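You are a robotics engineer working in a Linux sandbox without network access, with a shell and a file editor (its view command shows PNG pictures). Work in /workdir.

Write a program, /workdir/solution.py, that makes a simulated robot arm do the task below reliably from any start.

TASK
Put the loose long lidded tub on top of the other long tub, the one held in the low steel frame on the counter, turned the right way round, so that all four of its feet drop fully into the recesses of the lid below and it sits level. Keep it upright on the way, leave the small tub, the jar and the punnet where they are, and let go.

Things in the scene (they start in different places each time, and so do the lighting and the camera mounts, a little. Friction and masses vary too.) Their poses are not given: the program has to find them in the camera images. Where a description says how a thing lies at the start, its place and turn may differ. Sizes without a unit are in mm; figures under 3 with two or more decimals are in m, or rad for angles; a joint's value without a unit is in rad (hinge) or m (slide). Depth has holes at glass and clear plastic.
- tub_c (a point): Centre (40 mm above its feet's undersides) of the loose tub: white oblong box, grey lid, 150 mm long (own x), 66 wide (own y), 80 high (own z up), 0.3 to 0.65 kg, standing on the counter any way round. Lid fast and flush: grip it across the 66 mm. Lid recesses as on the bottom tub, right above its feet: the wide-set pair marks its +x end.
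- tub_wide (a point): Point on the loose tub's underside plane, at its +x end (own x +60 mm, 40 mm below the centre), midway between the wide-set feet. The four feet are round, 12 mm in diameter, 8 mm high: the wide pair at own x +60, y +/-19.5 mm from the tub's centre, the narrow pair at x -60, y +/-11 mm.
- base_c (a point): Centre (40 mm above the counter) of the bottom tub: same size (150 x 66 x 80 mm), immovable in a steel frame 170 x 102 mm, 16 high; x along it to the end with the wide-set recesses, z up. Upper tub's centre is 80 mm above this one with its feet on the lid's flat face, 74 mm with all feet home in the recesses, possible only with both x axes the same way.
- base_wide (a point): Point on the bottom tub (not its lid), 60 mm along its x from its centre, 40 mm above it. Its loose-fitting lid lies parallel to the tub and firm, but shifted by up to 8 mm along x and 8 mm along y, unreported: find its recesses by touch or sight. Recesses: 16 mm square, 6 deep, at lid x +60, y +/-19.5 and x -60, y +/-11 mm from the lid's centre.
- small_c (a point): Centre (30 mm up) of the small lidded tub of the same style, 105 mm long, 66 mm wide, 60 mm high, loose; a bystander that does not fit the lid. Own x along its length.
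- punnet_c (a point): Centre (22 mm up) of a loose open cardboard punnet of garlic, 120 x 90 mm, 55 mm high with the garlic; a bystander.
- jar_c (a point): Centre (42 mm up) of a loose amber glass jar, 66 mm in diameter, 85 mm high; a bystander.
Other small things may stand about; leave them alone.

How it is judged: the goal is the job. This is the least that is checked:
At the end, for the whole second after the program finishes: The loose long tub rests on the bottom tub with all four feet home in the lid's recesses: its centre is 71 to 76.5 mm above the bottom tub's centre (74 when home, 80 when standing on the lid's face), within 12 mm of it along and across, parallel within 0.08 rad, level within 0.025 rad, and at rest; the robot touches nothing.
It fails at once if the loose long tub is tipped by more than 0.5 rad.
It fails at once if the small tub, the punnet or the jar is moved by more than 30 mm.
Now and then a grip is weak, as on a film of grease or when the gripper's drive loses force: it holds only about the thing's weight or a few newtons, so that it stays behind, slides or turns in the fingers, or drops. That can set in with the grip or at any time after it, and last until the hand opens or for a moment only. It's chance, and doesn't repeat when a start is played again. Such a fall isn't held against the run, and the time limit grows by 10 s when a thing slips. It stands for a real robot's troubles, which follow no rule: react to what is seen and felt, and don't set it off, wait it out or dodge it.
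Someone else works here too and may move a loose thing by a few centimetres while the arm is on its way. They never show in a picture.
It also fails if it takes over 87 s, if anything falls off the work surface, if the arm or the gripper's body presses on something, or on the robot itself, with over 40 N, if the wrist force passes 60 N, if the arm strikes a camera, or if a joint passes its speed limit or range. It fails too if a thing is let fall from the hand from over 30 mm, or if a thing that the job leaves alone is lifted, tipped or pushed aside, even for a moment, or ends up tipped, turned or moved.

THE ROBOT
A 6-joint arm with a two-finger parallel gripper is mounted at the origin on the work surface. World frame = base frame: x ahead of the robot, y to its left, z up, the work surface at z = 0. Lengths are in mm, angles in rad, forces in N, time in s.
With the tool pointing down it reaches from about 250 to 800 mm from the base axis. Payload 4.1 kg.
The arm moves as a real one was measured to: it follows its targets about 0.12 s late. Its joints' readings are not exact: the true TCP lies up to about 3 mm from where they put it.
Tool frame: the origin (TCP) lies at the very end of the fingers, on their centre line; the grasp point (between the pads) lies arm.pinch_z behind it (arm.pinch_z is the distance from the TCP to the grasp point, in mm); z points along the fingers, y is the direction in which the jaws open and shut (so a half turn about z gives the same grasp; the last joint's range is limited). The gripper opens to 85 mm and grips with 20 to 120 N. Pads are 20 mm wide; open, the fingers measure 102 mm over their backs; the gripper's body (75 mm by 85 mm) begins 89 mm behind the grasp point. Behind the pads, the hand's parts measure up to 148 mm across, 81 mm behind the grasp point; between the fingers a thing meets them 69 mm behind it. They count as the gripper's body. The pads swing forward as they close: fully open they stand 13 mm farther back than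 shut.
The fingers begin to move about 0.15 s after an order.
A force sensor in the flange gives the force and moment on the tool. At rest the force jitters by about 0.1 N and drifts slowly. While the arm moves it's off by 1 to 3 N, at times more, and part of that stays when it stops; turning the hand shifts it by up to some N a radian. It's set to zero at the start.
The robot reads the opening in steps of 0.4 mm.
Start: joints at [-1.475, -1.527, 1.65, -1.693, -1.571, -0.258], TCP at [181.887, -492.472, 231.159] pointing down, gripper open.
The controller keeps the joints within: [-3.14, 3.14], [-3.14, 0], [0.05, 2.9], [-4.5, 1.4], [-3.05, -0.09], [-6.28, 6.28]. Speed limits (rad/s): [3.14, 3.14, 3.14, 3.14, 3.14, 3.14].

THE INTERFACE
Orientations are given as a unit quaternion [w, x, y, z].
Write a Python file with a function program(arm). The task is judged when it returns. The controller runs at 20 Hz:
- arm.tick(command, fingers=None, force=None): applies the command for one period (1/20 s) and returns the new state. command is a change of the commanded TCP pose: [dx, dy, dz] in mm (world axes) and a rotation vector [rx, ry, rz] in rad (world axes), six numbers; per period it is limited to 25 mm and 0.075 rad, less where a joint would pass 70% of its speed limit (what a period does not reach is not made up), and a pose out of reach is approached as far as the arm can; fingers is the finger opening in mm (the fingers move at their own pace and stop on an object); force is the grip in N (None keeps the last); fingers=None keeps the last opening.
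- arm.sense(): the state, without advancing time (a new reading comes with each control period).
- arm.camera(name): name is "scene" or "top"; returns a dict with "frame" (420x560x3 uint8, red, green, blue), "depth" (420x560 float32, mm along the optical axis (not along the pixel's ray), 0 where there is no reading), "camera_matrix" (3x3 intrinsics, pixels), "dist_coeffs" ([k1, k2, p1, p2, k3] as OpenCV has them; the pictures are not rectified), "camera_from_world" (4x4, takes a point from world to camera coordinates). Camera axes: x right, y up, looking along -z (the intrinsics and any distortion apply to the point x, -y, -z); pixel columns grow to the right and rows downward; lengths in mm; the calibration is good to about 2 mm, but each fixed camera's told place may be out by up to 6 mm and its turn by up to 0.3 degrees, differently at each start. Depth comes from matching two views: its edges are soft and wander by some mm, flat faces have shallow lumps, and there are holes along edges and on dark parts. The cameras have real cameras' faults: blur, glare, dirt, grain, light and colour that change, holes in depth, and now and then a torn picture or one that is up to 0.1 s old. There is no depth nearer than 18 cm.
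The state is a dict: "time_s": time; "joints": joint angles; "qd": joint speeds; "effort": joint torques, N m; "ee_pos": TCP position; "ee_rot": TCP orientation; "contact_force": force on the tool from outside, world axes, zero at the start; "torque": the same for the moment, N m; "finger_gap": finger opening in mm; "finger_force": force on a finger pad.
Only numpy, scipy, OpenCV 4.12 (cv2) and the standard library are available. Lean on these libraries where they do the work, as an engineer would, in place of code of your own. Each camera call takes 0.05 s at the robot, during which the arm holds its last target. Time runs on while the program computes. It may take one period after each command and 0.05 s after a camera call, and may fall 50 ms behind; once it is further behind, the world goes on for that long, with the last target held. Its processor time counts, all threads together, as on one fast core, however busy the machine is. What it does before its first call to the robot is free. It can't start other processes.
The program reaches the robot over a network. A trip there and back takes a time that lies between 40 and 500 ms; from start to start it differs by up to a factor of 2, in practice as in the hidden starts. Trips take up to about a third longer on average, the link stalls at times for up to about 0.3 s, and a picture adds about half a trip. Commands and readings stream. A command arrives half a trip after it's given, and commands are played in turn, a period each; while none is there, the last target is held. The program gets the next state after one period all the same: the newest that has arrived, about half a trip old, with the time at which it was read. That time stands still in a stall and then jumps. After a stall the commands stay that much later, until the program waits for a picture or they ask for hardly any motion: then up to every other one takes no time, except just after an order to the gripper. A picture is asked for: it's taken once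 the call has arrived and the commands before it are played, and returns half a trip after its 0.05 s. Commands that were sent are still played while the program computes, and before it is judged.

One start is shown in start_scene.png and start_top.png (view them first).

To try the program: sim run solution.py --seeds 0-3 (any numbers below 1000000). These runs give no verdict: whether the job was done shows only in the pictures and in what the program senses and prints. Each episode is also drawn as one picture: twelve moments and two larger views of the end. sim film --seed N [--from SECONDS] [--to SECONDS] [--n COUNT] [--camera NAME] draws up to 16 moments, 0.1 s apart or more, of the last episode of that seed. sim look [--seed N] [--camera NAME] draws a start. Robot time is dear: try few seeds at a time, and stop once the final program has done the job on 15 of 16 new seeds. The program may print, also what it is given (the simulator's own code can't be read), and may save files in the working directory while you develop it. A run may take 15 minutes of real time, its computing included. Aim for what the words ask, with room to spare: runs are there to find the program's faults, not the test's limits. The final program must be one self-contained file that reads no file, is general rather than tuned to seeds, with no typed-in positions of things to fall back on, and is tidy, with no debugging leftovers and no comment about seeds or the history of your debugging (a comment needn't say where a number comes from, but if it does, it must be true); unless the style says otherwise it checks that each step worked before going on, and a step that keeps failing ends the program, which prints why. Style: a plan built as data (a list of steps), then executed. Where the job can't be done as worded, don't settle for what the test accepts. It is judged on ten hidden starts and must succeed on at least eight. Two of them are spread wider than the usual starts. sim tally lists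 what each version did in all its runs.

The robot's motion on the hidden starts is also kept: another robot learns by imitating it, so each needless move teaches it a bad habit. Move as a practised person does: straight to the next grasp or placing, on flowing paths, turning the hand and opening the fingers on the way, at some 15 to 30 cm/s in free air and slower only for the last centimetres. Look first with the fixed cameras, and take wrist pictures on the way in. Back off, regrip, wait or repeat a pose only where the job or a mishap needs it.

View /workdir/start_scene.png

View /workdir/start_top.png

```bash
cd /workdir; ls -la; sim --help; sim run --help; sim look --help; sim film --help; nproc; python3 -c "import matplotlib"
```

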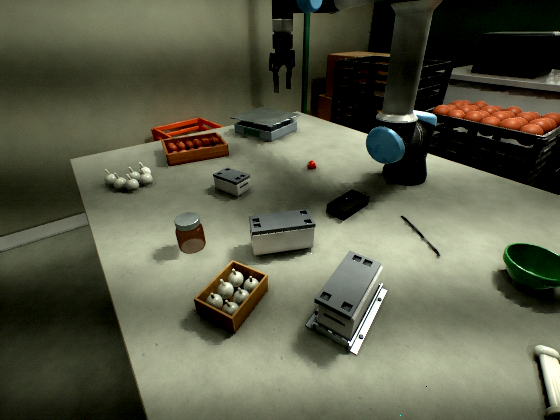

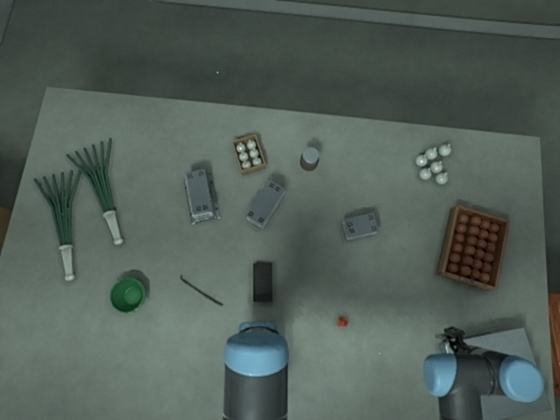

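```text
total 576
drwxr-xr-x  3 agent agent   4096 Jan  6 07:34 .
drwxr-xr-x 23 root  root    4096 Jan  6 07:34 ..
drwxr-xr-x  2 agent agent   4096 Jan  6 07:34 pics
-rw-r--r--  1 agent agent 331490 Jan  1  1970 start_scene.png
-rw-r--r--  1 agent agent 242516 Jan  1  1970 start_top.png
usage: sim [-h] {run,look,film,tally} ...

positional arguments:
  {run,look,film,tally}

options:
  -h, --help            show this help message and exit
usage: sim run [-h] [--seeds SEEDS] [--film] program

positional arguments:
  program

options:
  -h, --help     show this help message and exit
  --seeds SEEDS
  --film
usage: sim look [-h] [--seed SEED] [--camera CAMERA]

options:
  -h, --help       show this help message and exit
  --seed SEED
  --camera CAMERA
usage: sim film [-h] [--seed SEED] [--from START] [--to STOP] [--n N]
                [--camera CAMERA]

options:
  -h, --help       show this help message and exit
  --seed SEED
  --from START
  --to STOP
  --n N
  --camera CAMERA
4
Traceback (most recent call last):
  File "<string>", line 1, in <module>
    import matplotlib
ModuleNotFoundError: No module named 'matplotlib'
```

```bash
cd /workdir; mkdir -p data; cat > grab.py <<'E'
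import numpy as np, pickle, time, os
def program(arm):
    s=arm.sense(); print(s)
    out={'state':s,'scene':[],'top':[]}
    for i in range(4):
        for n in ('scene','top'):
            out[n].append(arm.camera(n)); print(n,arm.sense()['time_s'])
    k=len(os.listdir('/workdir/data'))
    pickle.dump(out,open(f'/workdir/data/g{k}.pkl','wb'))
    for n in ('scene','top'):
        c=out[n][0]; print({k:v for k,v in c.items() if k not in('frame','depth')})
E
sim run grab.py --seeds 0-5; ls data pics; sim tally
```

```text
seed 0: ran (3.03 s)
  peaks (forces smoothed over 0.04 s; joint_speed as a share of its limit): {'wrist_N': 0.04, 'joint_speed': 0.0}
  printed:
    {'time_s': 0.0, 'joints': array([-1.4751  , -1.527096,  1.649604, -1.6932  , -1.5708  , -0.258108]), 'qd': array([ 0.00068161, -0.0003783 , -0.00117106, -0.00083086, -0.00078491,
           -0.00021401]), 'effort': array([ 2.10627160e-02, -2.47326246e+01, -2.29605536e+01, -2.53947466e+00,
            9.83969293e-04,  9.29993358e-03]), 'ee_pos': array([ 181.88679298, -492.47051409,  231.15471583]), 'ee_rot': array([-3.85664850e-05,  8.20508682e-01, -5.71634061e-01, -3.51712863e-05]), 'contact_force': array([0., 0., 0.]), 'torque': array([-6.75646003e-05, -9.50655512e-04,  5.75061406e-04]), 'finger_force': 0.0, 'finger_gap': 85.54}
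    scene 0.15
    top 0.3833
    scene 0.5667
    top 0.8083
    scene 1.025
    top 1.25
    scene 1.4583
    top 1.675
    {'camera_matrix': array([[288.32222222,   0.        , 279.5       ],
           [  0.        , 288.32222222, 209.5       ],
           [  0.        ,   0.        ,   1.        ]]), 'dist_coeffs': array([-0.0091,  0.0116,  0.    ,  0.    ,  0.    ]), 'camera_from_world': array([[-8.05722587e-01,  5.92233041e-01,  8.43427950e-03,
             4.48107833e+02],
           [-3.36882717e-01, -4.69942364e-01,  8.15882473e-01,
             1.25900088e+02],
           [ 4.87156184e-01,  6.54533574e-01,  5.78156253e-01,
            -1.06708341e+03],
           [ 0.00000000e+00,  0.00000000e+00,  0.00000000e+00,
             1.00000000e+00]])}
    {'camera_matrix': array([[384.80166667,   0.        , 279.5       ],
           [  0.        , 384.80166667, 209.5       ],
           [  0.        ,   0.        ,   1.        ]]), 'dist_coeffs': array([-0.05,  0.06,  0.  ,  0.  ,  0.  ]), 'camera_from_world': array([[-2.25765824e-02, -9.99742459e-01, -2.30509903e-03,
            -1.22233527e+01],
           [ 9.74811341e-01, -2.25251897e-02,  2.21890659e-01,
            -5.66139544e+02],
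           [-2.21885436e-01,  2.76249608e-03,  9.75068829e-01,
            -1.22703284e+03],
           [ 0.00000000e+00,  0.00000000e+00,  0.00000000e+00,
             1.00000000e+00]])}
seed 1: ran (3.14 s)
  peaks (forces smoothed over 0.04 s; joint_speed as a share of its limit): {'wrist_N': 0.04, 'joint_speed': 0.0}
  printed:
    {'time_s': 0.0, 'joints': array([-1.4751  , -1.527096,  1.649604, -1.6932  , -1.5708  , -0.258096]), 'qd': array([-0.00025044,  0.00027873, -0.00097227, -0.000326  ,  0.0018087 ,
            0.00096203]), 'effort': array([ 2.60830808e-02, -2.47629827e+01, -2.29490954e+01, -2.53603657e+00,
            2.65666314e-02,  2.15984545e-02]), 'ee_pos': array([ 181.88679298, -492.47051409,  231.15471583]), 'ee_rot': array([-3.85662739e-05,  8.20505252e-01, -5.71638984e-01, -3.51715177e-05]), 'contact_force': array([0., 0., 0.]), 'torque': array([0.01101864, 0.00734533, 0.00415194]), 'finger_force': 0.0, 'finger_gap': 85.54}
    scene 0.1667
    top 0.4167
    scene 0.6417
    top 0.8917
    scene 1.125
    top 1.3417
    scene 1.575
    top 1.7833
    {'camera_matrix': array([[288.32222222,   0.        , 279.5       ],
           [  0.        , 288.32222222, 209.5       ],
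           [  0.        ,   0.        ,   1.        ]]), 'dist_coeffs': array([-0.0091,  0.0116,  0.    ,  0.    ,  0.    ]), 'camera_from_world': array([[-7.84720168e-01,  6.19817832e-01,  6.33348243e-03,
             4.31918476e+02],
           [-3.44966791e-01, -4.45188679e-01,  8.26320127e-01,
             1.38992110e+02],
           [ 5.14987545e-01,  6.46245228e-01,  5.63165104e-01,
            -1.04703710e+03],
           [ 0.00000000e+00,  0.00000000e+00,  0.00000000e+00,
             1.00000000e+00]])}
    {'camera_matrix': array([[384.80166667,   0.        , 279.5       ],
           [  0.        , 384.80166667, 209.5       ],
           [  0.        ,   0.        ,   1.        ]]), 'dist_coeffs': array([-0.05,  0.06,  0.  ,  0.  ,  0.  ]), 'camera_from_world': array([[-3.68750533e-02, -9.99271057e-01, -9.87850779e-03,
             1.19206413e+01],
           [ 9.72830307e-01, -3.81567740e-02,  2.28353352e-01,
            -5.61842616e+02],
           [-2.28563828e-01, -1.18956973e-03,  9.73528203e-01,
            -1.24770640e+03],
           [ 0.00000000e+00,  0.00000000e+00,  0.00000000e+00,
             1.00000000e+00]])}
seed 2: ran (2.59 s)
  peaks (forces smoothed over 0.04 s; joint_speed as a share of its limit): {'wrist_N': 0.04, 'joint_speed': 0.0}
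  printed:
    {'time_s': 0.0, 'joints': array([-1.475088, -1.527096,  1.649604, -1.6932  , -1.5708  , -0.258096]), 'qd': array([-0.00041852, -0.00056278,  0.00103579,  0.00021639,  0.00115562,
           -0.00120507]), 'effort': array([ 2.11458836e-02, -2.47833898e+01, -2.29614583e+01, -2.53993618e+00,
            3.08464904e-03, -1.66368648e-02]), 'ee_pos': array([ 181.89270262, -492.46833141,  231.15471583]), 'ee_rot': array([-3.85660629e-05,  8.20508682e-01, -5.71634061e-01, -3.51717491e-05]), 'contact_force': array([0., 0., 0.]), 'torque': array([-0.00016915,  0.00160077,  0.00120713]), 'finger_force': 0.0, 'finger_gap': 85.54}
    scene 0.2167
    top 0.375
    scene 0.5167
    top 0.6667
    scene 0.8167
    top 0.975
    scene 1.1167
    top 1.2667
    {'camera_matrix': array([[288.32222222,   0.        , 279.5       ],
           [  0.        , 288.32222222, 209.5       ],
           [  0.        ,   0.        ,   1.        ]]), 'dist_coeffs': array([-0.0091,  0.0116,  0.    ,  0.    ,  0.    ]), 'camera_from_world': array([[-8.01038666e-01,  5.98220709e-01, -2.16573005e-02,
             4.67671212e+02],
           [-3.49158312e-01, -4.37536038e-01,  8.28643885e-01,
             1.35996796e+02],
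           [ 4.86236083e-01,  6.71337619e-01,  5.59357018e-01,
            -1.07047101e+03],
           [ 0.00000000e+00,  0.00000000e+00,  0.00000000e+00,
             1.00000000e+00]])}
    {'camera_matrix': array([[384.80166667,   0.        , 279.5       ],
           [  0.        , 384.80166667, 209.5       ],
           [  0.        ,   0.        ,   1.        ]]), 'dist_coeffs': array([-0.05,  0.06,  0.  ,  0.  ,  0.  ]), 'camera_from_world': array([[-8.59876378e-02, -9.96292756e-01,  2.62124938e-03,
             2.58858759e+01],
           [ 9.70553370e-01, -8.31713362e-02,  2.26072299e-01,
            -5.69561340e+02],
           [-2.25016181e-01,  2.19834854e-02,  9.74106999e-01,
            -1.25213040e+03],
           [ 0.00000000e+00,  0.00000000e+00,  0.00000000e+00,
             1.00000000e+00]])}
seed 3: ran (2.94 s)
  peaks (forces smoothed over 0.04 s; joint_speed as a share of its limit): {'wrist_N': 0.04, 'joint_speed': 0.0}
  printed:
    {'time_s': 0.0, 'joints': array([-1.4751  , -1.527096,  1.649604, -1.6932  , -1.570788, -0.258096]), 'qd': array([-6.40482029e-04,  7.14565261e-04,  3.26189041e-04,  4.84688834e-04,
            7.26695164e-05, -8.88549591e-04]), 'effort': array([ 1.76931810e-03, -2.48176757e+01, -2.29666739e+01, -2.51396310e+00,
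            1.40093291e-02, -3.28043606e-03]), 'ee_pos': array([ 181.89047836, -492.47016033,  231.15471584]), 'ee_rot': array([-4.24508123e-05,  8.20505252e-01, -5.71638984e-01, -3.05987328e-05]), 'contact_force': array([0., 0., 0.]), 'torque': array([-0.00867436,  0.00135864,  0.00661268]), 'finger_force': 0.0, 'finger_gap': 85.54}
    scene 0.1583
    top 0.3583
    scene 0.5667
    top 0.7583
    scene 0.95
    top 1.1583
    scene 1.3833
    top 1.5917
    {'camera_matrix': array([[288.32222222,   0.        , 279.5       ],
           [  0.        , 288.32222222, 209.5       ],
           [  0.        ,   0.        ,   1.        ]]), 'dist_coeffs': array([-0.0091,  0.0116,  0.    ,  0.    ,  0.    ]), 'camera_from_world': array([[-7.96848577e-01,  6.04137899e-01, -7.05294023e-03,
             4.62244575e+02],
           [-3.48069263e-01, -4.49493701e-01,  8.22680497e-01,
             1.35629312e+02],
           [ 4.93842215e-01,  6.58006695e-01,  5.68460249e-01,
            -1.06569519e+03],
           [ 0.00000000e+00,  0.00000000e+00,  0.00000000e+00,
             1.00000000e+00]])}
    {'camera_matrix': array([[384.80166667,   0.        , 279.5       ],
           [  0.        , 384.80166667, 209.5       ],
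           [  0.        ,   0.        ,   1.        ]]), 'dist_coeffs': array([-0.05,  0.06,  0.  ,  0.  ,  0.  ]), 'camera_from_world': array([[ 2.29728260e-02, -9.99726809e-01, -4.30768410e-03,
            -1.16149680e+01],
           [ 9.79911268e-01,  2.16632341e-02,  1.98253904e-01,
            -5.47815897e+02],
           [-1.98106424e-01, -8.77560063e-03,  9.80141231e-01,
            -1.26589604e+03],
           [ 0.00000000e+00,  0.00000000e+00,  0.00000000e+00,
             1.00000000e+00]])}
seed 4: ran (3.09 s)
  peaks (forces smoothed over 0.04 s; joint_speed as a share of its limit): {'wrist_N': 0.04, 'joint_speed': 0.0}
  printed:
    {'time_s': 0.0, 'joints': array([-1.4751  , -1.527096,  1.649604, -1.6932  , -1.5708  , -0.258096]), 'qd': array([-0.00013968,  0.0003603 , -0.00020468, -0.00087153, -0.00028315,
            0.0001066 ]), 'effort': array([ 1.71084441e-02, -2.48013524e+01, -2.29667776e+01, -2.53075540e+00,
           -1.76195264e-02, -1.26291729e-02]), 'ee_pos': array([ 181.88679298, -492.47051409,  231.15471583]), 'ee_rot': array([-3.85662739e-05,  8.20505252e-01, -5.71638984e-01, -3.51715177e-05]), 'contact_force': array([0., 0., 0.]), 'torque': array([ 0.00153877, -0.002878  ,  0.01346763]), 'finger_force': 0.0, 'finger_gap': 85.54}
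    scene 0.175
    top 0.3833
    scene 0.5833
    top 0.8083
    scene 1.0583
    top 1.2417
    scene 1.5083
    top 1.725
    {'camera_matrix': array([[288.32222222,   0.        , 279.5       ],
           [  0.        , 288.32222222, 209.5       ],
           [  0.        ,   0.        ,   1.        ]]), 'dist_coeffs': array([-0.0091,  0.0116,  0.    ,  0.    ,  0.    ]), 'camera_from_world': array([[-7.80340715e-01,  6.25321031e-01, -6.47899448e-03,
             4.18598861e+02],
           [-3.47644511e-01, -4.25168405e-01,  8.35688412e-01,
             1.27131054e+02],
           [ 5.19818875e-01,  6.54374079e-01,  5.49165641e-01,
            -1.09376134e+03],
           [ 0.00000000e+00,  0.00000000e+00,  0.00000000e+00,
             1.00000000e+00]])}
    {'camera_matrix': array([[384.80166667,   0.        , 279.5       ],
           [  0.        , 384.80166667, 209.5       ],
           [  0.        ,   0.        ,   1.        ]]), 'dist_coeffs': array([-0.05,  0.06,  0.  ,  0.  ,  0.  ]), 'camera_from_world': array([[ 7.59305100e-02, -9.97105040e-01,  4.01211198e-03,
            -4.94072895e+01],
           [ 9.70478509e-01,  7.48254708e-02,  2.29287181e-01,
            -5.62058556e+02],
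           [-2.28923612e-01, -1.35162242e-02,  9.73350549e-01,
            -1.25074321e+03],
           [ 0.00000000e+00,  0.00000000e+00,  0.00000000e+00,
             1.00000000e+00]])}
seed 5: ran (3.04 s)
  peaks (forces smoothed over 0.04 s; joint_speed as a share of its limit): {'wrist_N': 0.04, 'joint_speed': 0.0}
  printed:
    {'time_s': 0.0, 'joints': array([-1.4751  , -1.527096,  1.649604, -1.693212, -1.5708  , -0.258108]), 'qd': array([ 0.00037387,  0.0014636 , -0.00047841, -0.00147288,  0.00075433,
           -0.0002352 ]), 'effort': array([ 1.93984056e-02, -2.48437832e+01, -2.29899659e+01, -2.52008493e+00,
           -2.38331196e-02,  1.08177470e-02]), 'ee_pos': array([ 181.88714675, -492.47419958,  231.15591546]), 'ee_rot': array([-3.39936767e-05,  8.20508682e-01, -5.71634061e-01, -3.12867754e-05]), 'contact_force': array([0., 0., 0.]), 'torque': array([-0.01296113, -0.00455857, -0.00110576]), 'finger_force': 0.0, 'finger_gap': 85.54}
    scene 0.1167
    top 0.5
    scene 0.7
    top 0.8833
    scene 1.1167
    top 1.3083
    scene 1.5
    top 1.6917
    {'camera_matrix': array([[288.32222222,   0.        , 279.5       ],
           [  0.        , 288.32222222, 209.5       ],
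           [  0.        ,   0.        ,   1.        ]]), 'dist_coeffs': array([-0.0091,  0.0116,  0.    ,  0.    ,  0.    ]), 'camera_from_world': array([[-8.20788687e-01,  5.70866029e-01,  2.04427866e-02,
             4.78859139e+02],
           [-3.06124352e-01, -4.69794972e-01,  8.27997926e-01,
             9.91451534e+01],
           [ 4.82279807e-01,  6.73353296e-01,  5.60358391e-01,
            -1.04967944e+03],
           [ 0.00000000e+00,  0.00000000e+00,  0.00000000e+00,
             1.00000000e+00]])}
    {'camera_matrix': array([[384.80166667,   0.        , 279.5       ],
           [  0.        , 384.80166667, 209.5       ],
           [  0.        ,   0.        ,   1.        ]]), 'dist_coeffs': array([-0.05,  0.06,  0.  ,  0.  ,  0.  ]), 'camera_from_world': array([[-9.24690614e-02, -9.95710737e-01, -3.09862950e-03,
             3.00953476e+01],
           [ 9.71427865e-01, -9.08962415e-02,  2.19239086e-01,
            -5.56447561e+02],
           [-2.18580366e-01,  1.72627375e-02,  9.75666245e-01,
            -1.24229694e+03],
           [ 0.00000000e+00,  0.00000000e+00,  0.00000000e+00,
             1.00000000e+00]])}
6 run
data:
g0.pkl
g1.pkl
g2.pkl
g3.pkl
g4.pkl
g5.pkl

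pics:
version 1, grab.py: 6 runs, on seeds 0-5; peak wrist force 0 N, highest fall 0 mm, largest shift of a thing to be left alone 0 mm
The program as it stands hasn't run.
```

```bash
cd /workdir; cat > viz.py <<'E'
import pickle,numpy as np,cv2
def cloud(c):
    h,w=c['depth'].shape
    uv=np.stack(np.meshgrid(np.arange(w),np.arange(h)),-1).reshape(-1,1,2).astype(np.float32)
    n=cv2.undistortPoints(uv,c['camera_matrix'],c['dist_coeffs']).reshape(h,w,2)
    d=c['depth']
    P=np.stack([n[...,0]*d,-n[...,1]*d,-d],-1)
    T=np.linalg.inv(c['camera_from_world'])
    return P@T[:3,:3].T+T[:3,3]
if __name__=='__main__':
  rows=[];rows2=[]
  for k in range(6):
    g=pickle.load(open(f'data/g{k}.pkl','rb'))
    r=[]
    for n in('scene','top'):
        c=g[n][0];P=cloud(c)
        z=np.clip((P[...,2]+20)/130*255,0,255).astype(np.uint8)
        z=cv2.applyColorMap(z,cv2.COLORMAP_TURBO);z[c['depth']==0]=0
        r+=[c['frame'][...,::-1],z]
        if k==0:print(np.linalg.inv(c['camera_from_world'])[:3,3])
    rows.append(np.hstack(r))
  cv2.imwrite('a.png',np.vstack(rows[:3]));cv2.imwrite('b.png',np.vstack(rows[3:]))
E
python3 viz.py
```

View /workdir/a.png

View /workdir/b.png

```text
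[942.60876676 498.38035569 496.21105487]
[ 273.26594228    5.94492329 1348.40317781]
```

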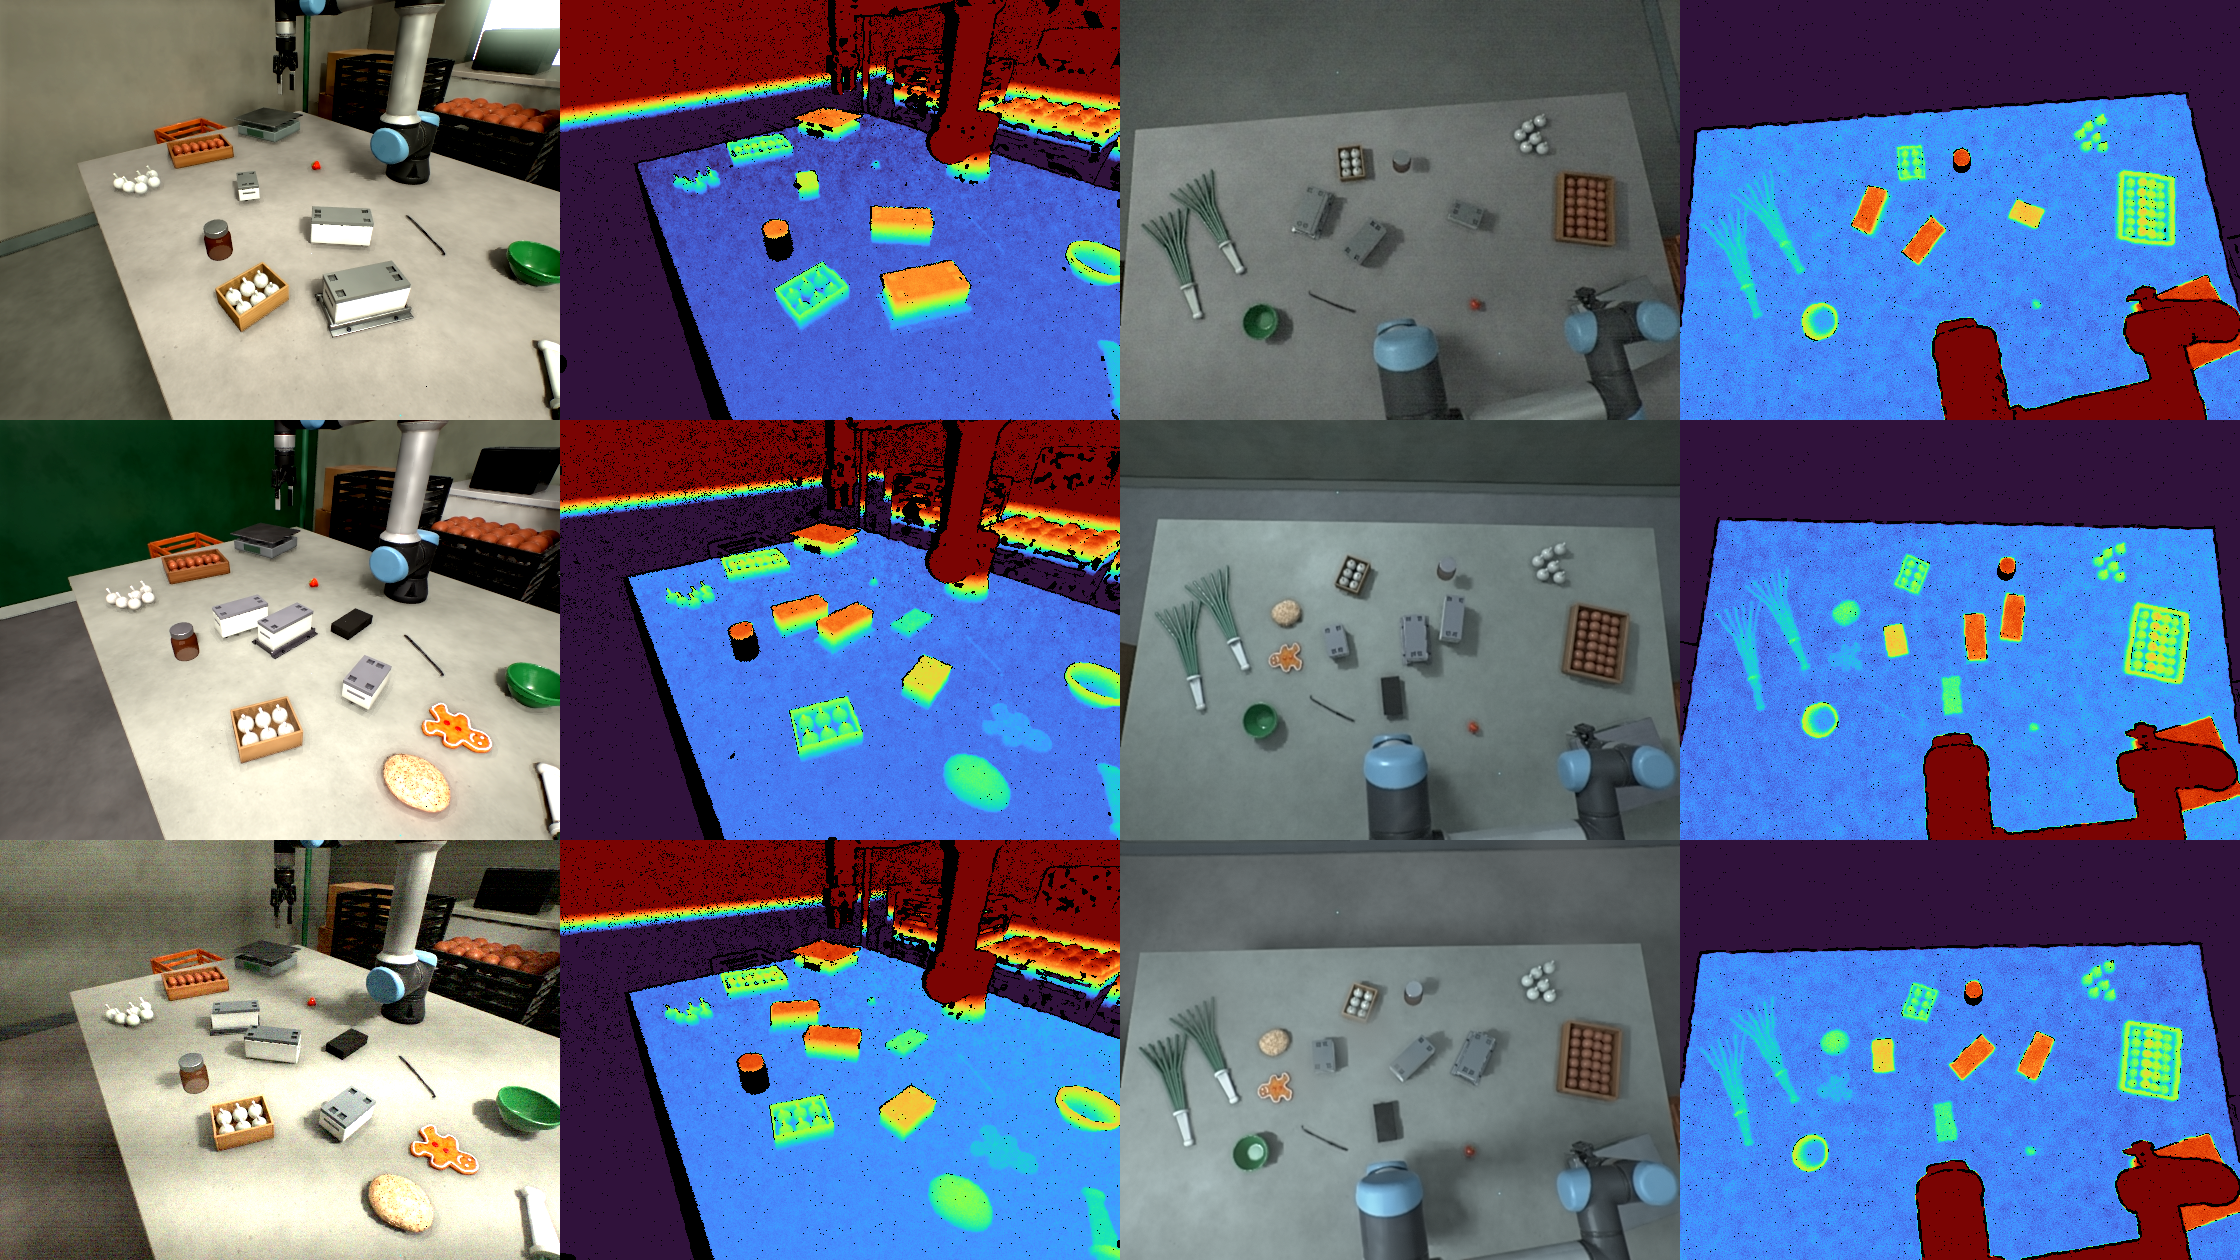

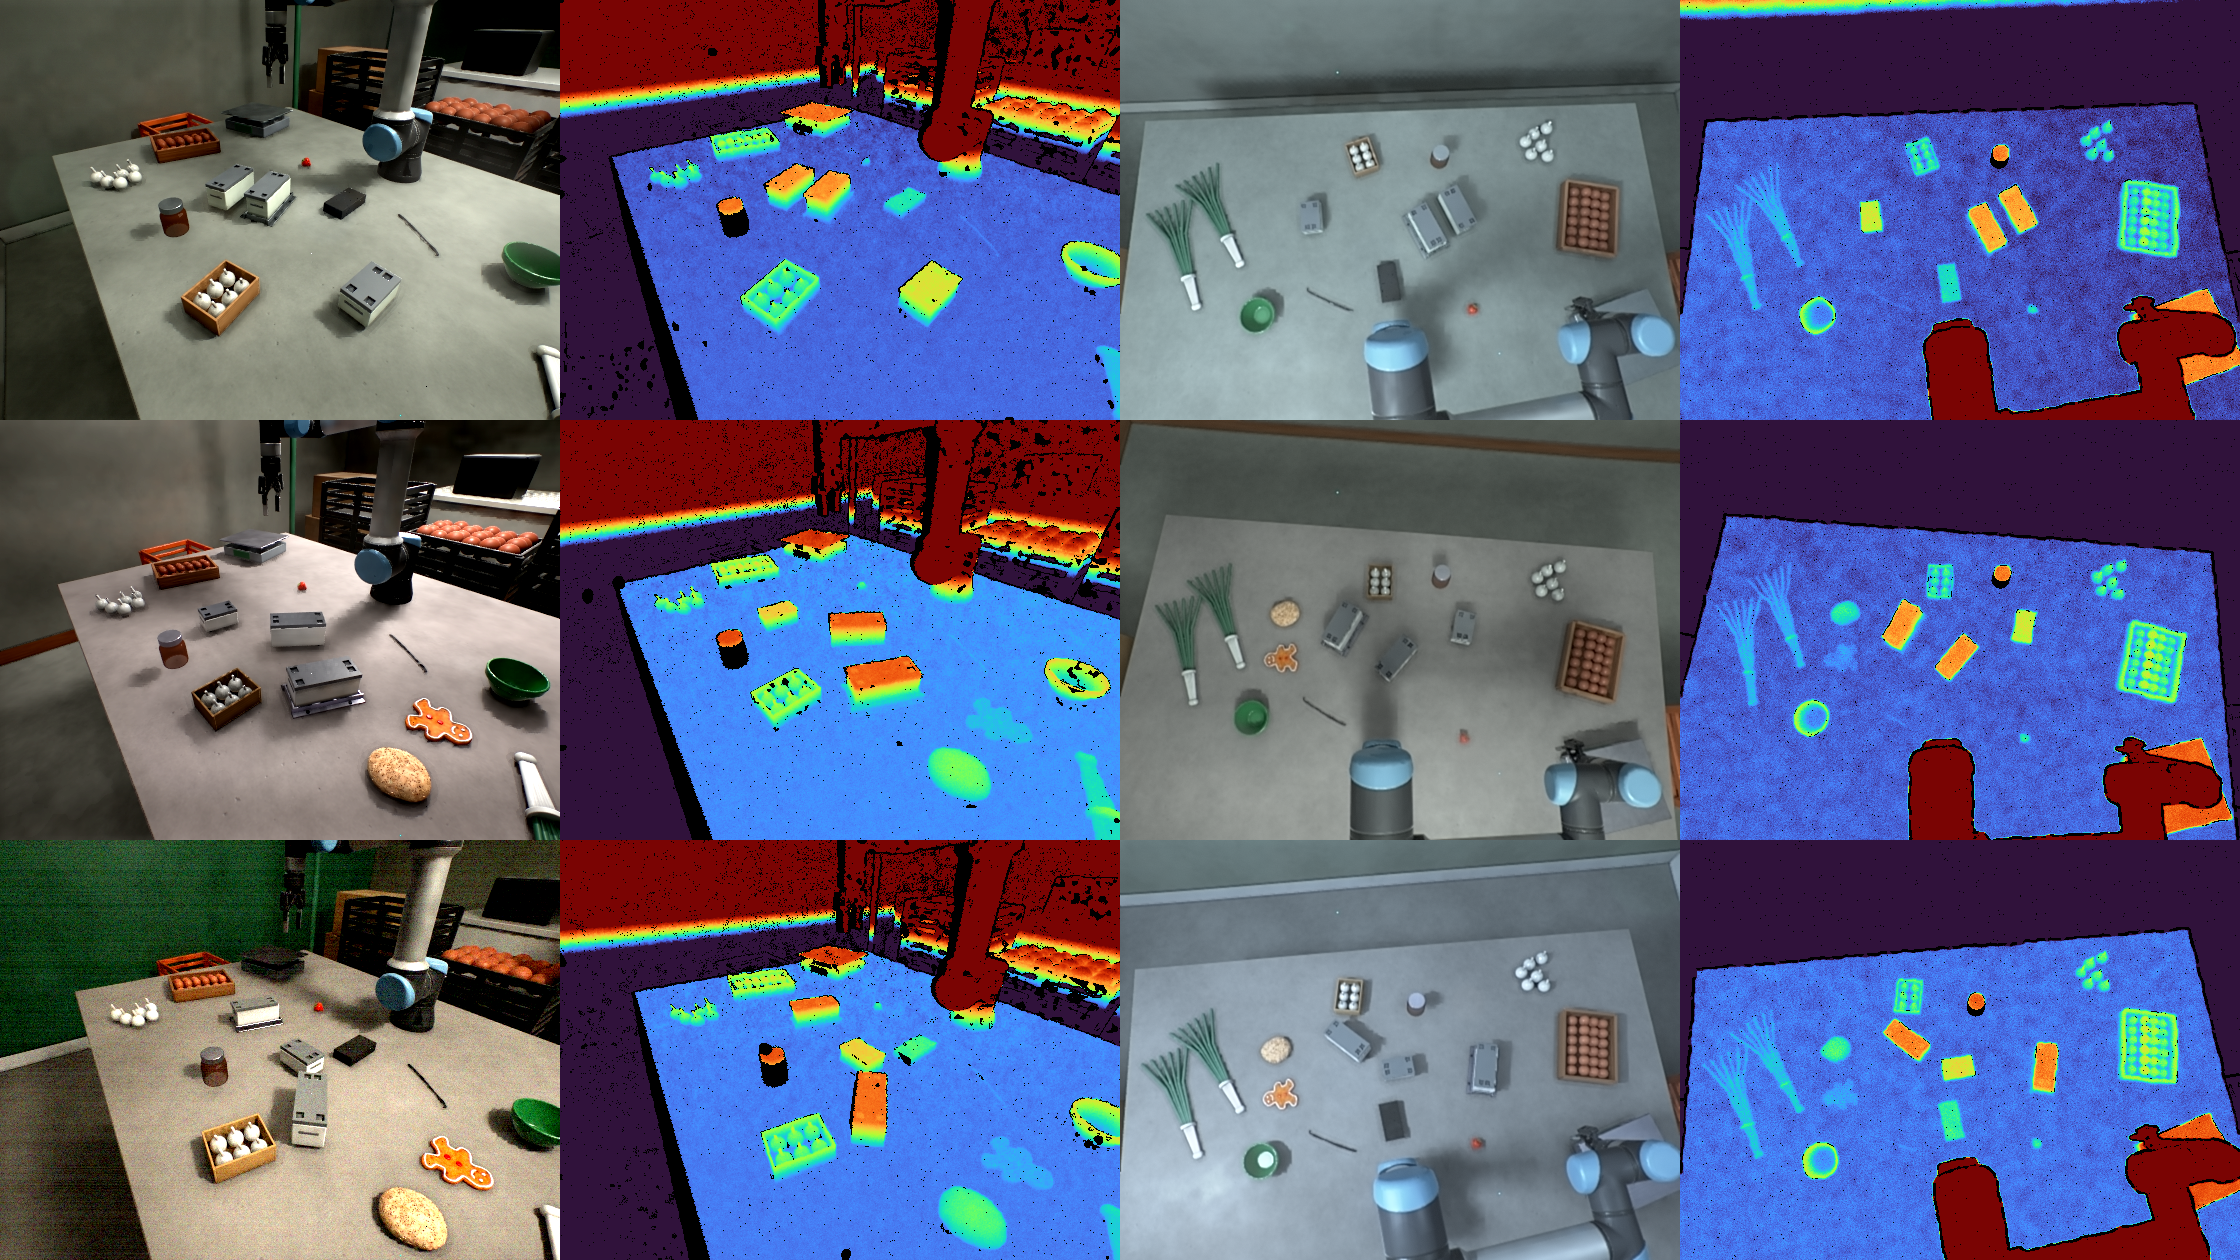

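```bash
cd /workdir; cat > v2.py <<'E'
from viz import *
from scipy import ndimage
def proj(c,P):
    T=c['camera_from_world'];Q=(P.reshape(-1,3)@T[:3,:3].T+T[:3,3])*[1,-1,-1]
    return cv2.projectPoints(Q,np.zeros(3),np.zeros(3),c['camera_matrix'],c['dist_coeffs'])[0].reshape(P.shape[:-1]+(2,)).astype(np.float32)
def plane(c,P):
    m=(c['depth']>0)&(abs(P[...,2])<20)&(P[...,0]>250)&(P[...,0]<750)&(abs(P[...,1])<450)
    p=P[m];A=np.c_[p[:,:2]-[500,0],np.ones(len(p))];k=np.ones(len(p),bool)
    for i in range(4):
        w=np.linalg.lstsq(A[k],p[k,2],rcond=None)[0];r=p[:,2]-A@w;k=abs(r)<2.5*r[k].std()
    return w,r[k].std()
rows=[]
for k in range(6):
    g=pickle.load(open(f'data/g{k}.pkl','rb'))
    for n in('top','scene'):
        print(k,n,[np.round(plane(c,cloud(c))[0],4) for c in g[n][:2]],plane(g[n][0],cloud(g[n][0]))[1])
    c=g['top'][0];P=cloud(c)
    m=(P[...,2]>62)&(P[...,2]<100)&(c['depth']>0)
    L,N=ndimage.label(m)
    for i in range(1,N+1):
        p=P[L==i]
        if len(p)<500:continue
        (x,y),(a,b),t=cv2.minAreaRect(p[:,:2].astype(np.float32))
        if a<b:a,b,t=b,a,t+90
        if not(120<a<175 and b<90):continue
        print('  ',x,y,a,b,t,np.median(p[:,2]))
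        t=np.radians(t);u,v=np.meshgrid(np.arange(-110,110,.5),np.arange(70,-70,-.5))
        W=np.stack([x+u*np.cos(t)-v*np.sin(t),y+u*np.sin(t)+v*np.cos(t),u*0+80],-1)
        r=[]
        for n in('top','scene'):
            q=proj(g[n][0],W)
            r.append(cv2.remap(g[n][0]['frame'][...,::-1],q,None,cv2.INTER_CUBIC))
        rows.append(np.hstack(r))
cv2.imwrite('a.png',np.vstack([np.hstack(rows[i:i+2]) for i in range(0,len(rows),2)]))
E
python3 v2.py
```

View /workdir/a.png

```text
0 top [array([3.1000e-03, 5.0000e-04, 3.6415e+00]), array([3.3000e-03, 5.0000e-04, 3.6095e+00])] 2.937236747005871
0 scene [array([ 7.0000e-04,  5.2000e-03, -6.2901e+00]), array([ 2.0000e-04,  5.3000e-03, -6.3005e+00])] 1.3745435148821925
   600.0989990234375 285.4367980957031 155.90150451660156 70.7626724243164 155.6491928100586 82.1350679431257
   476.6552734375 104.65667724609375 153.10714721679688 68.72566223144531 138.13624572753906 82.64218543144409
1 top [array([-4.0000e-04, -3.5000e-03,  3.0947e+00]), array([-3.0000e-04, -4.0000e-03,  3.0736e+00])] 3.0153847940790133
1 scene [array([ 0.0012, -0.0018, -0.2872]), array([ 0.001 , -0.0015, -0.3573])] 1.3900599898895654
   595.59326171875 -181.14393615722656 156.26266479492188 69.2808609008789 172.98418426513672 82.97991885207
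   523.3743286132812 -53.02902603149414 153.50547790527344 68.36152648925781 4.324960708618164 81.59008650851024
2 top [array([-5.0000e-04,  1.3000e-03,  1.9553e+00]), array([-5.0000e-04,  1.7000e-03,  1.9237e+00])] 2.875359897763741
2 scene [array([-4.6000e-03,  3.8000e-03,  4.2098e+00]), array([-4.3000e-03,  3.8000e-03,  4.1341e+00])] 1.3420685551723541
   541.6228637695312 -279.5642395019531 157.52804565429688 69.07442474365234 151.2925262451172 79.7006832221075
   541.5827026367188 -65.5475082397461 153.11708068847656 67.24626159667969 131.46998977661133 80.73909346279811
3 top [array([-1.0000e-03,  6.0000e-03, -7.9767e+00]), array([-1.7000e-03,  6.4000e-03, -8.0239e+00])] 3.006940996975659
3 scene [array([ 9.0000e-04,  2.9000e-03, -5.1397e+00]), array([ 6.0000e-04,  2.9000e-03, -5.0978e+00])] 1.2323979201475048
   559.5059814453125 -208.55599975585938 147.93556213378906 68.94974517822266 26.604461669921875 70.05664416576803
   501.0146484375 -98.7294692993164 154.05921936035156 66.67803955078125 25.123159408569336 70.40788976515978
4 top [array([-1.1000e-03,  4.0000e-04, -5.5095e+00]), array([-1.6000e-03,  3.0000e-04, -5.3469e+00])] 3.042919708646698
4 scene [array([-2.8000e-03,  1.1000e-03,  3.9777e+00]), array([-2.8000e-03,  1.3000e-03,  3.9867e+00])] 1.3710766710203988
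   569.3884887695312 193.34390258789062 158.27635192871094 75.34417724609375 157.989013671875 72.67709418468417
   471.3671569824219 -1.2417449951171875 148.99232482910156 67.26554870605469 144.06341171264648 73.4788974005105
5 top [array([-9.0000e-04,  1.4000e-03, -1.8937e+00]), array([-1.400e-03,  1.500e-03, -1.775e+00])] 2.9549901074016915
5 scene [array([-0.0027, -0.0021,  1.2885]), array([-0.0023, -0.0021,  1.2641])] 1.3455482794009772
   610.6464233398438 157.4367218017578 154.92633056640625 68.70451354980469 48.4686164855957 76.55586328124264
   474.24383544921875 -302.06884765625 161.03794860839844 68.48553466796875 167.99756622314453 75.9814838702041
   23.32827377319336 -767.21826171875 164.3507843017578 80.48197937011719 92.62903428077698 85.69869076936232
Traceback (most recent call last):
  File "/workdir/v2.py", line 34, in <module>
    cv2.imwrite('a.png',np.vstack([np.hstack(rows[i:i+2]) for i in range(0,len(rows),2)]))
                        ~~~~~~~~~^^^^^^^^^^^^^^^^^^^^^^^^^^^^^^^^^^^^^^^^^^^^^^^^^^^^^^^^
ValueError: all the input array dimensions except for the concatenation axis must match exactly, but along dimension 1, the array at index 0 has size 1760 and the array at index 6 has size 880
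```

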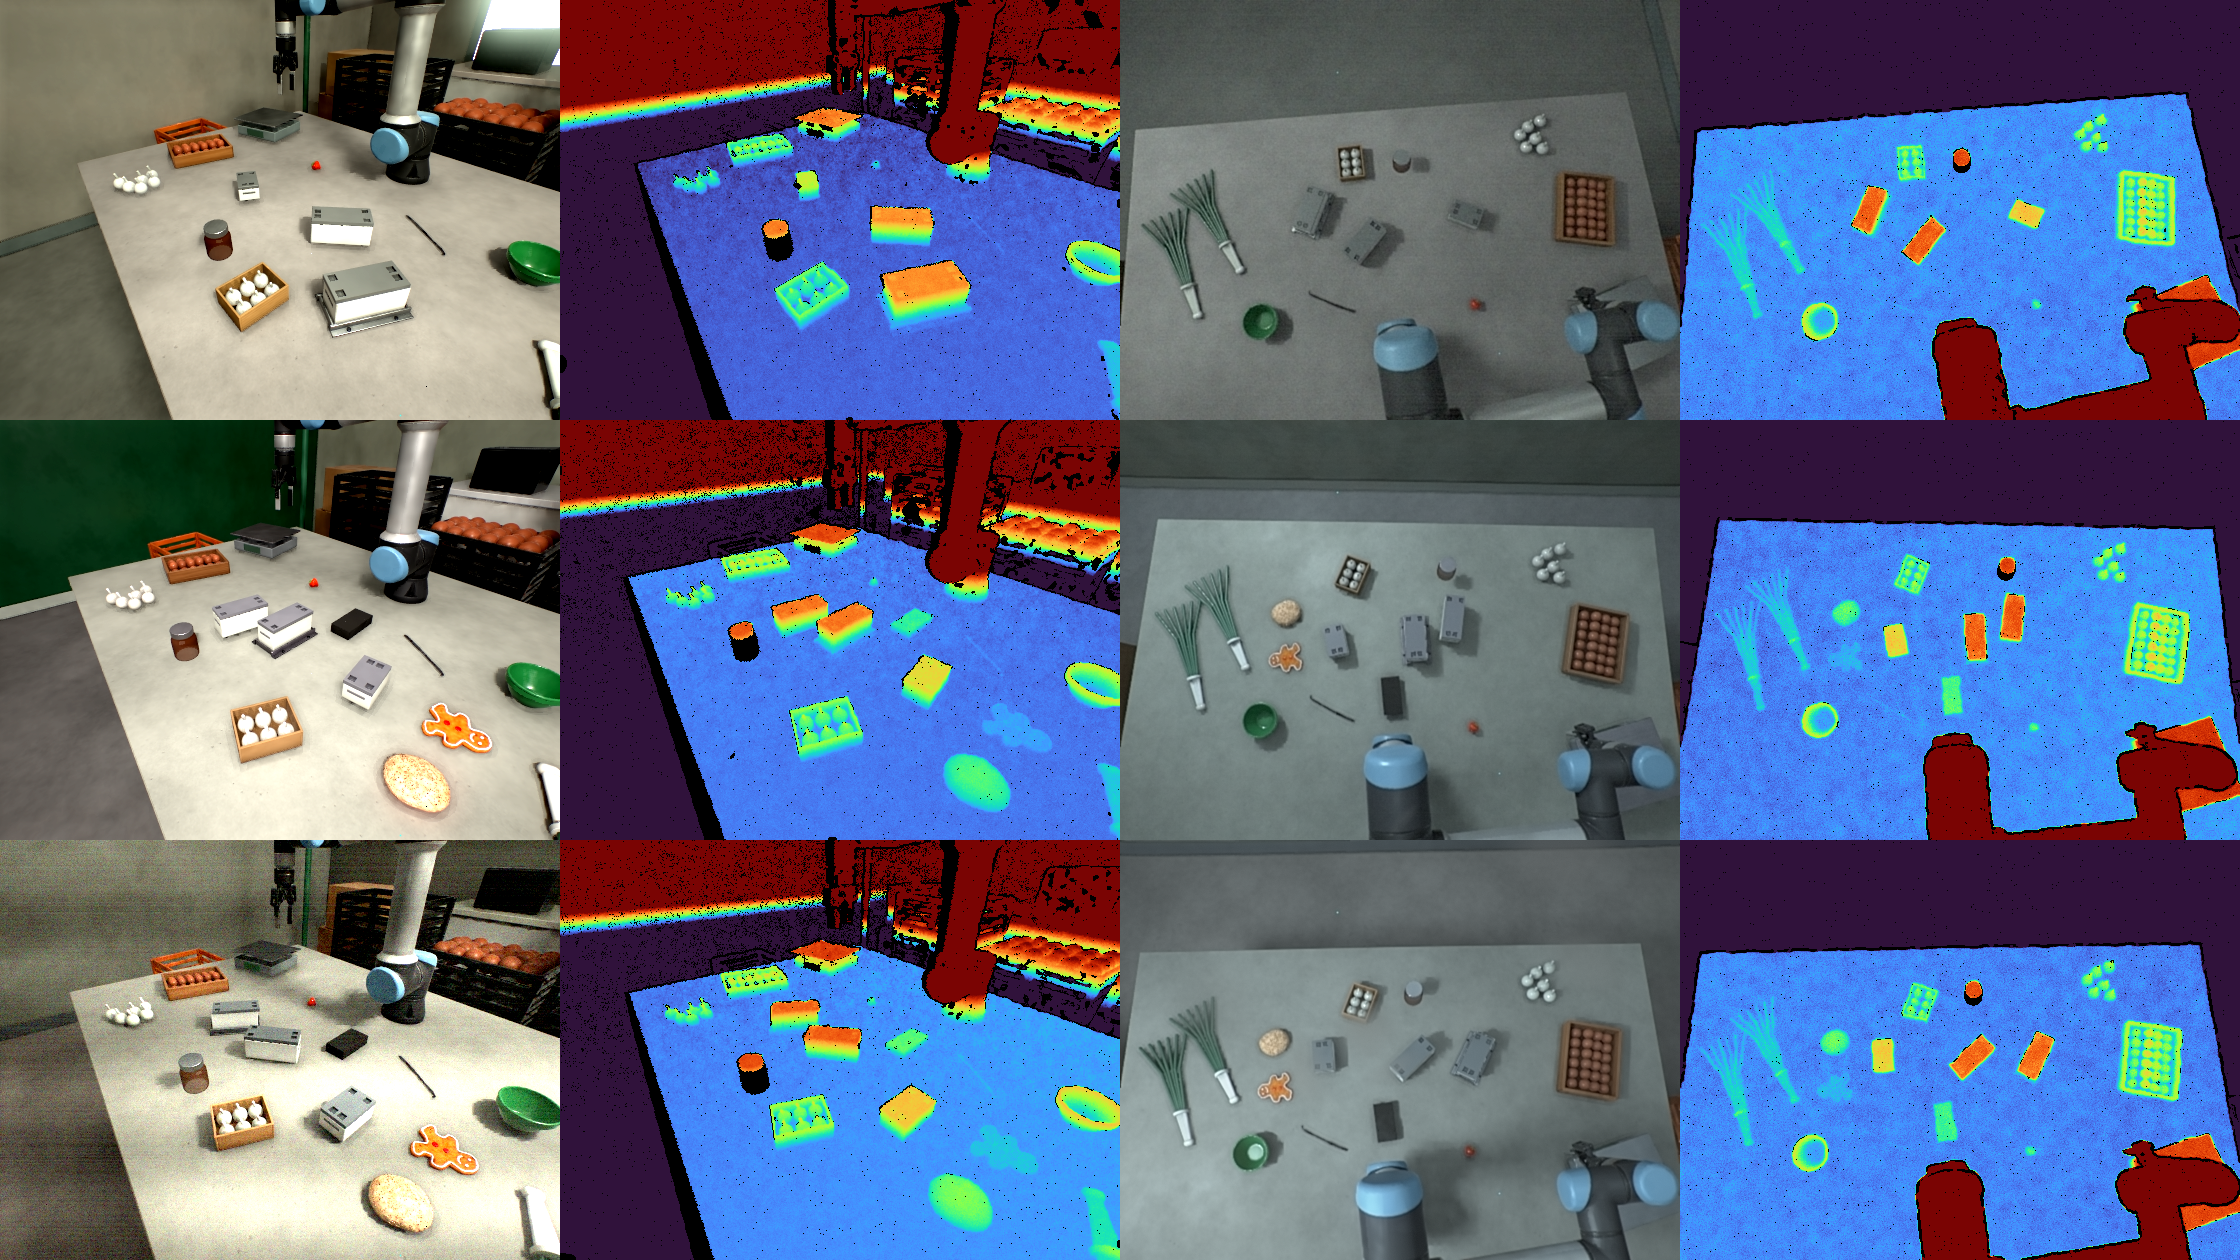

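```bash
cd /workdir; sed -i 's/and b<90)/and b<90 and x>200)/' v2.py; python3 v2.py >/dev/null
```

View /workdir/a.png

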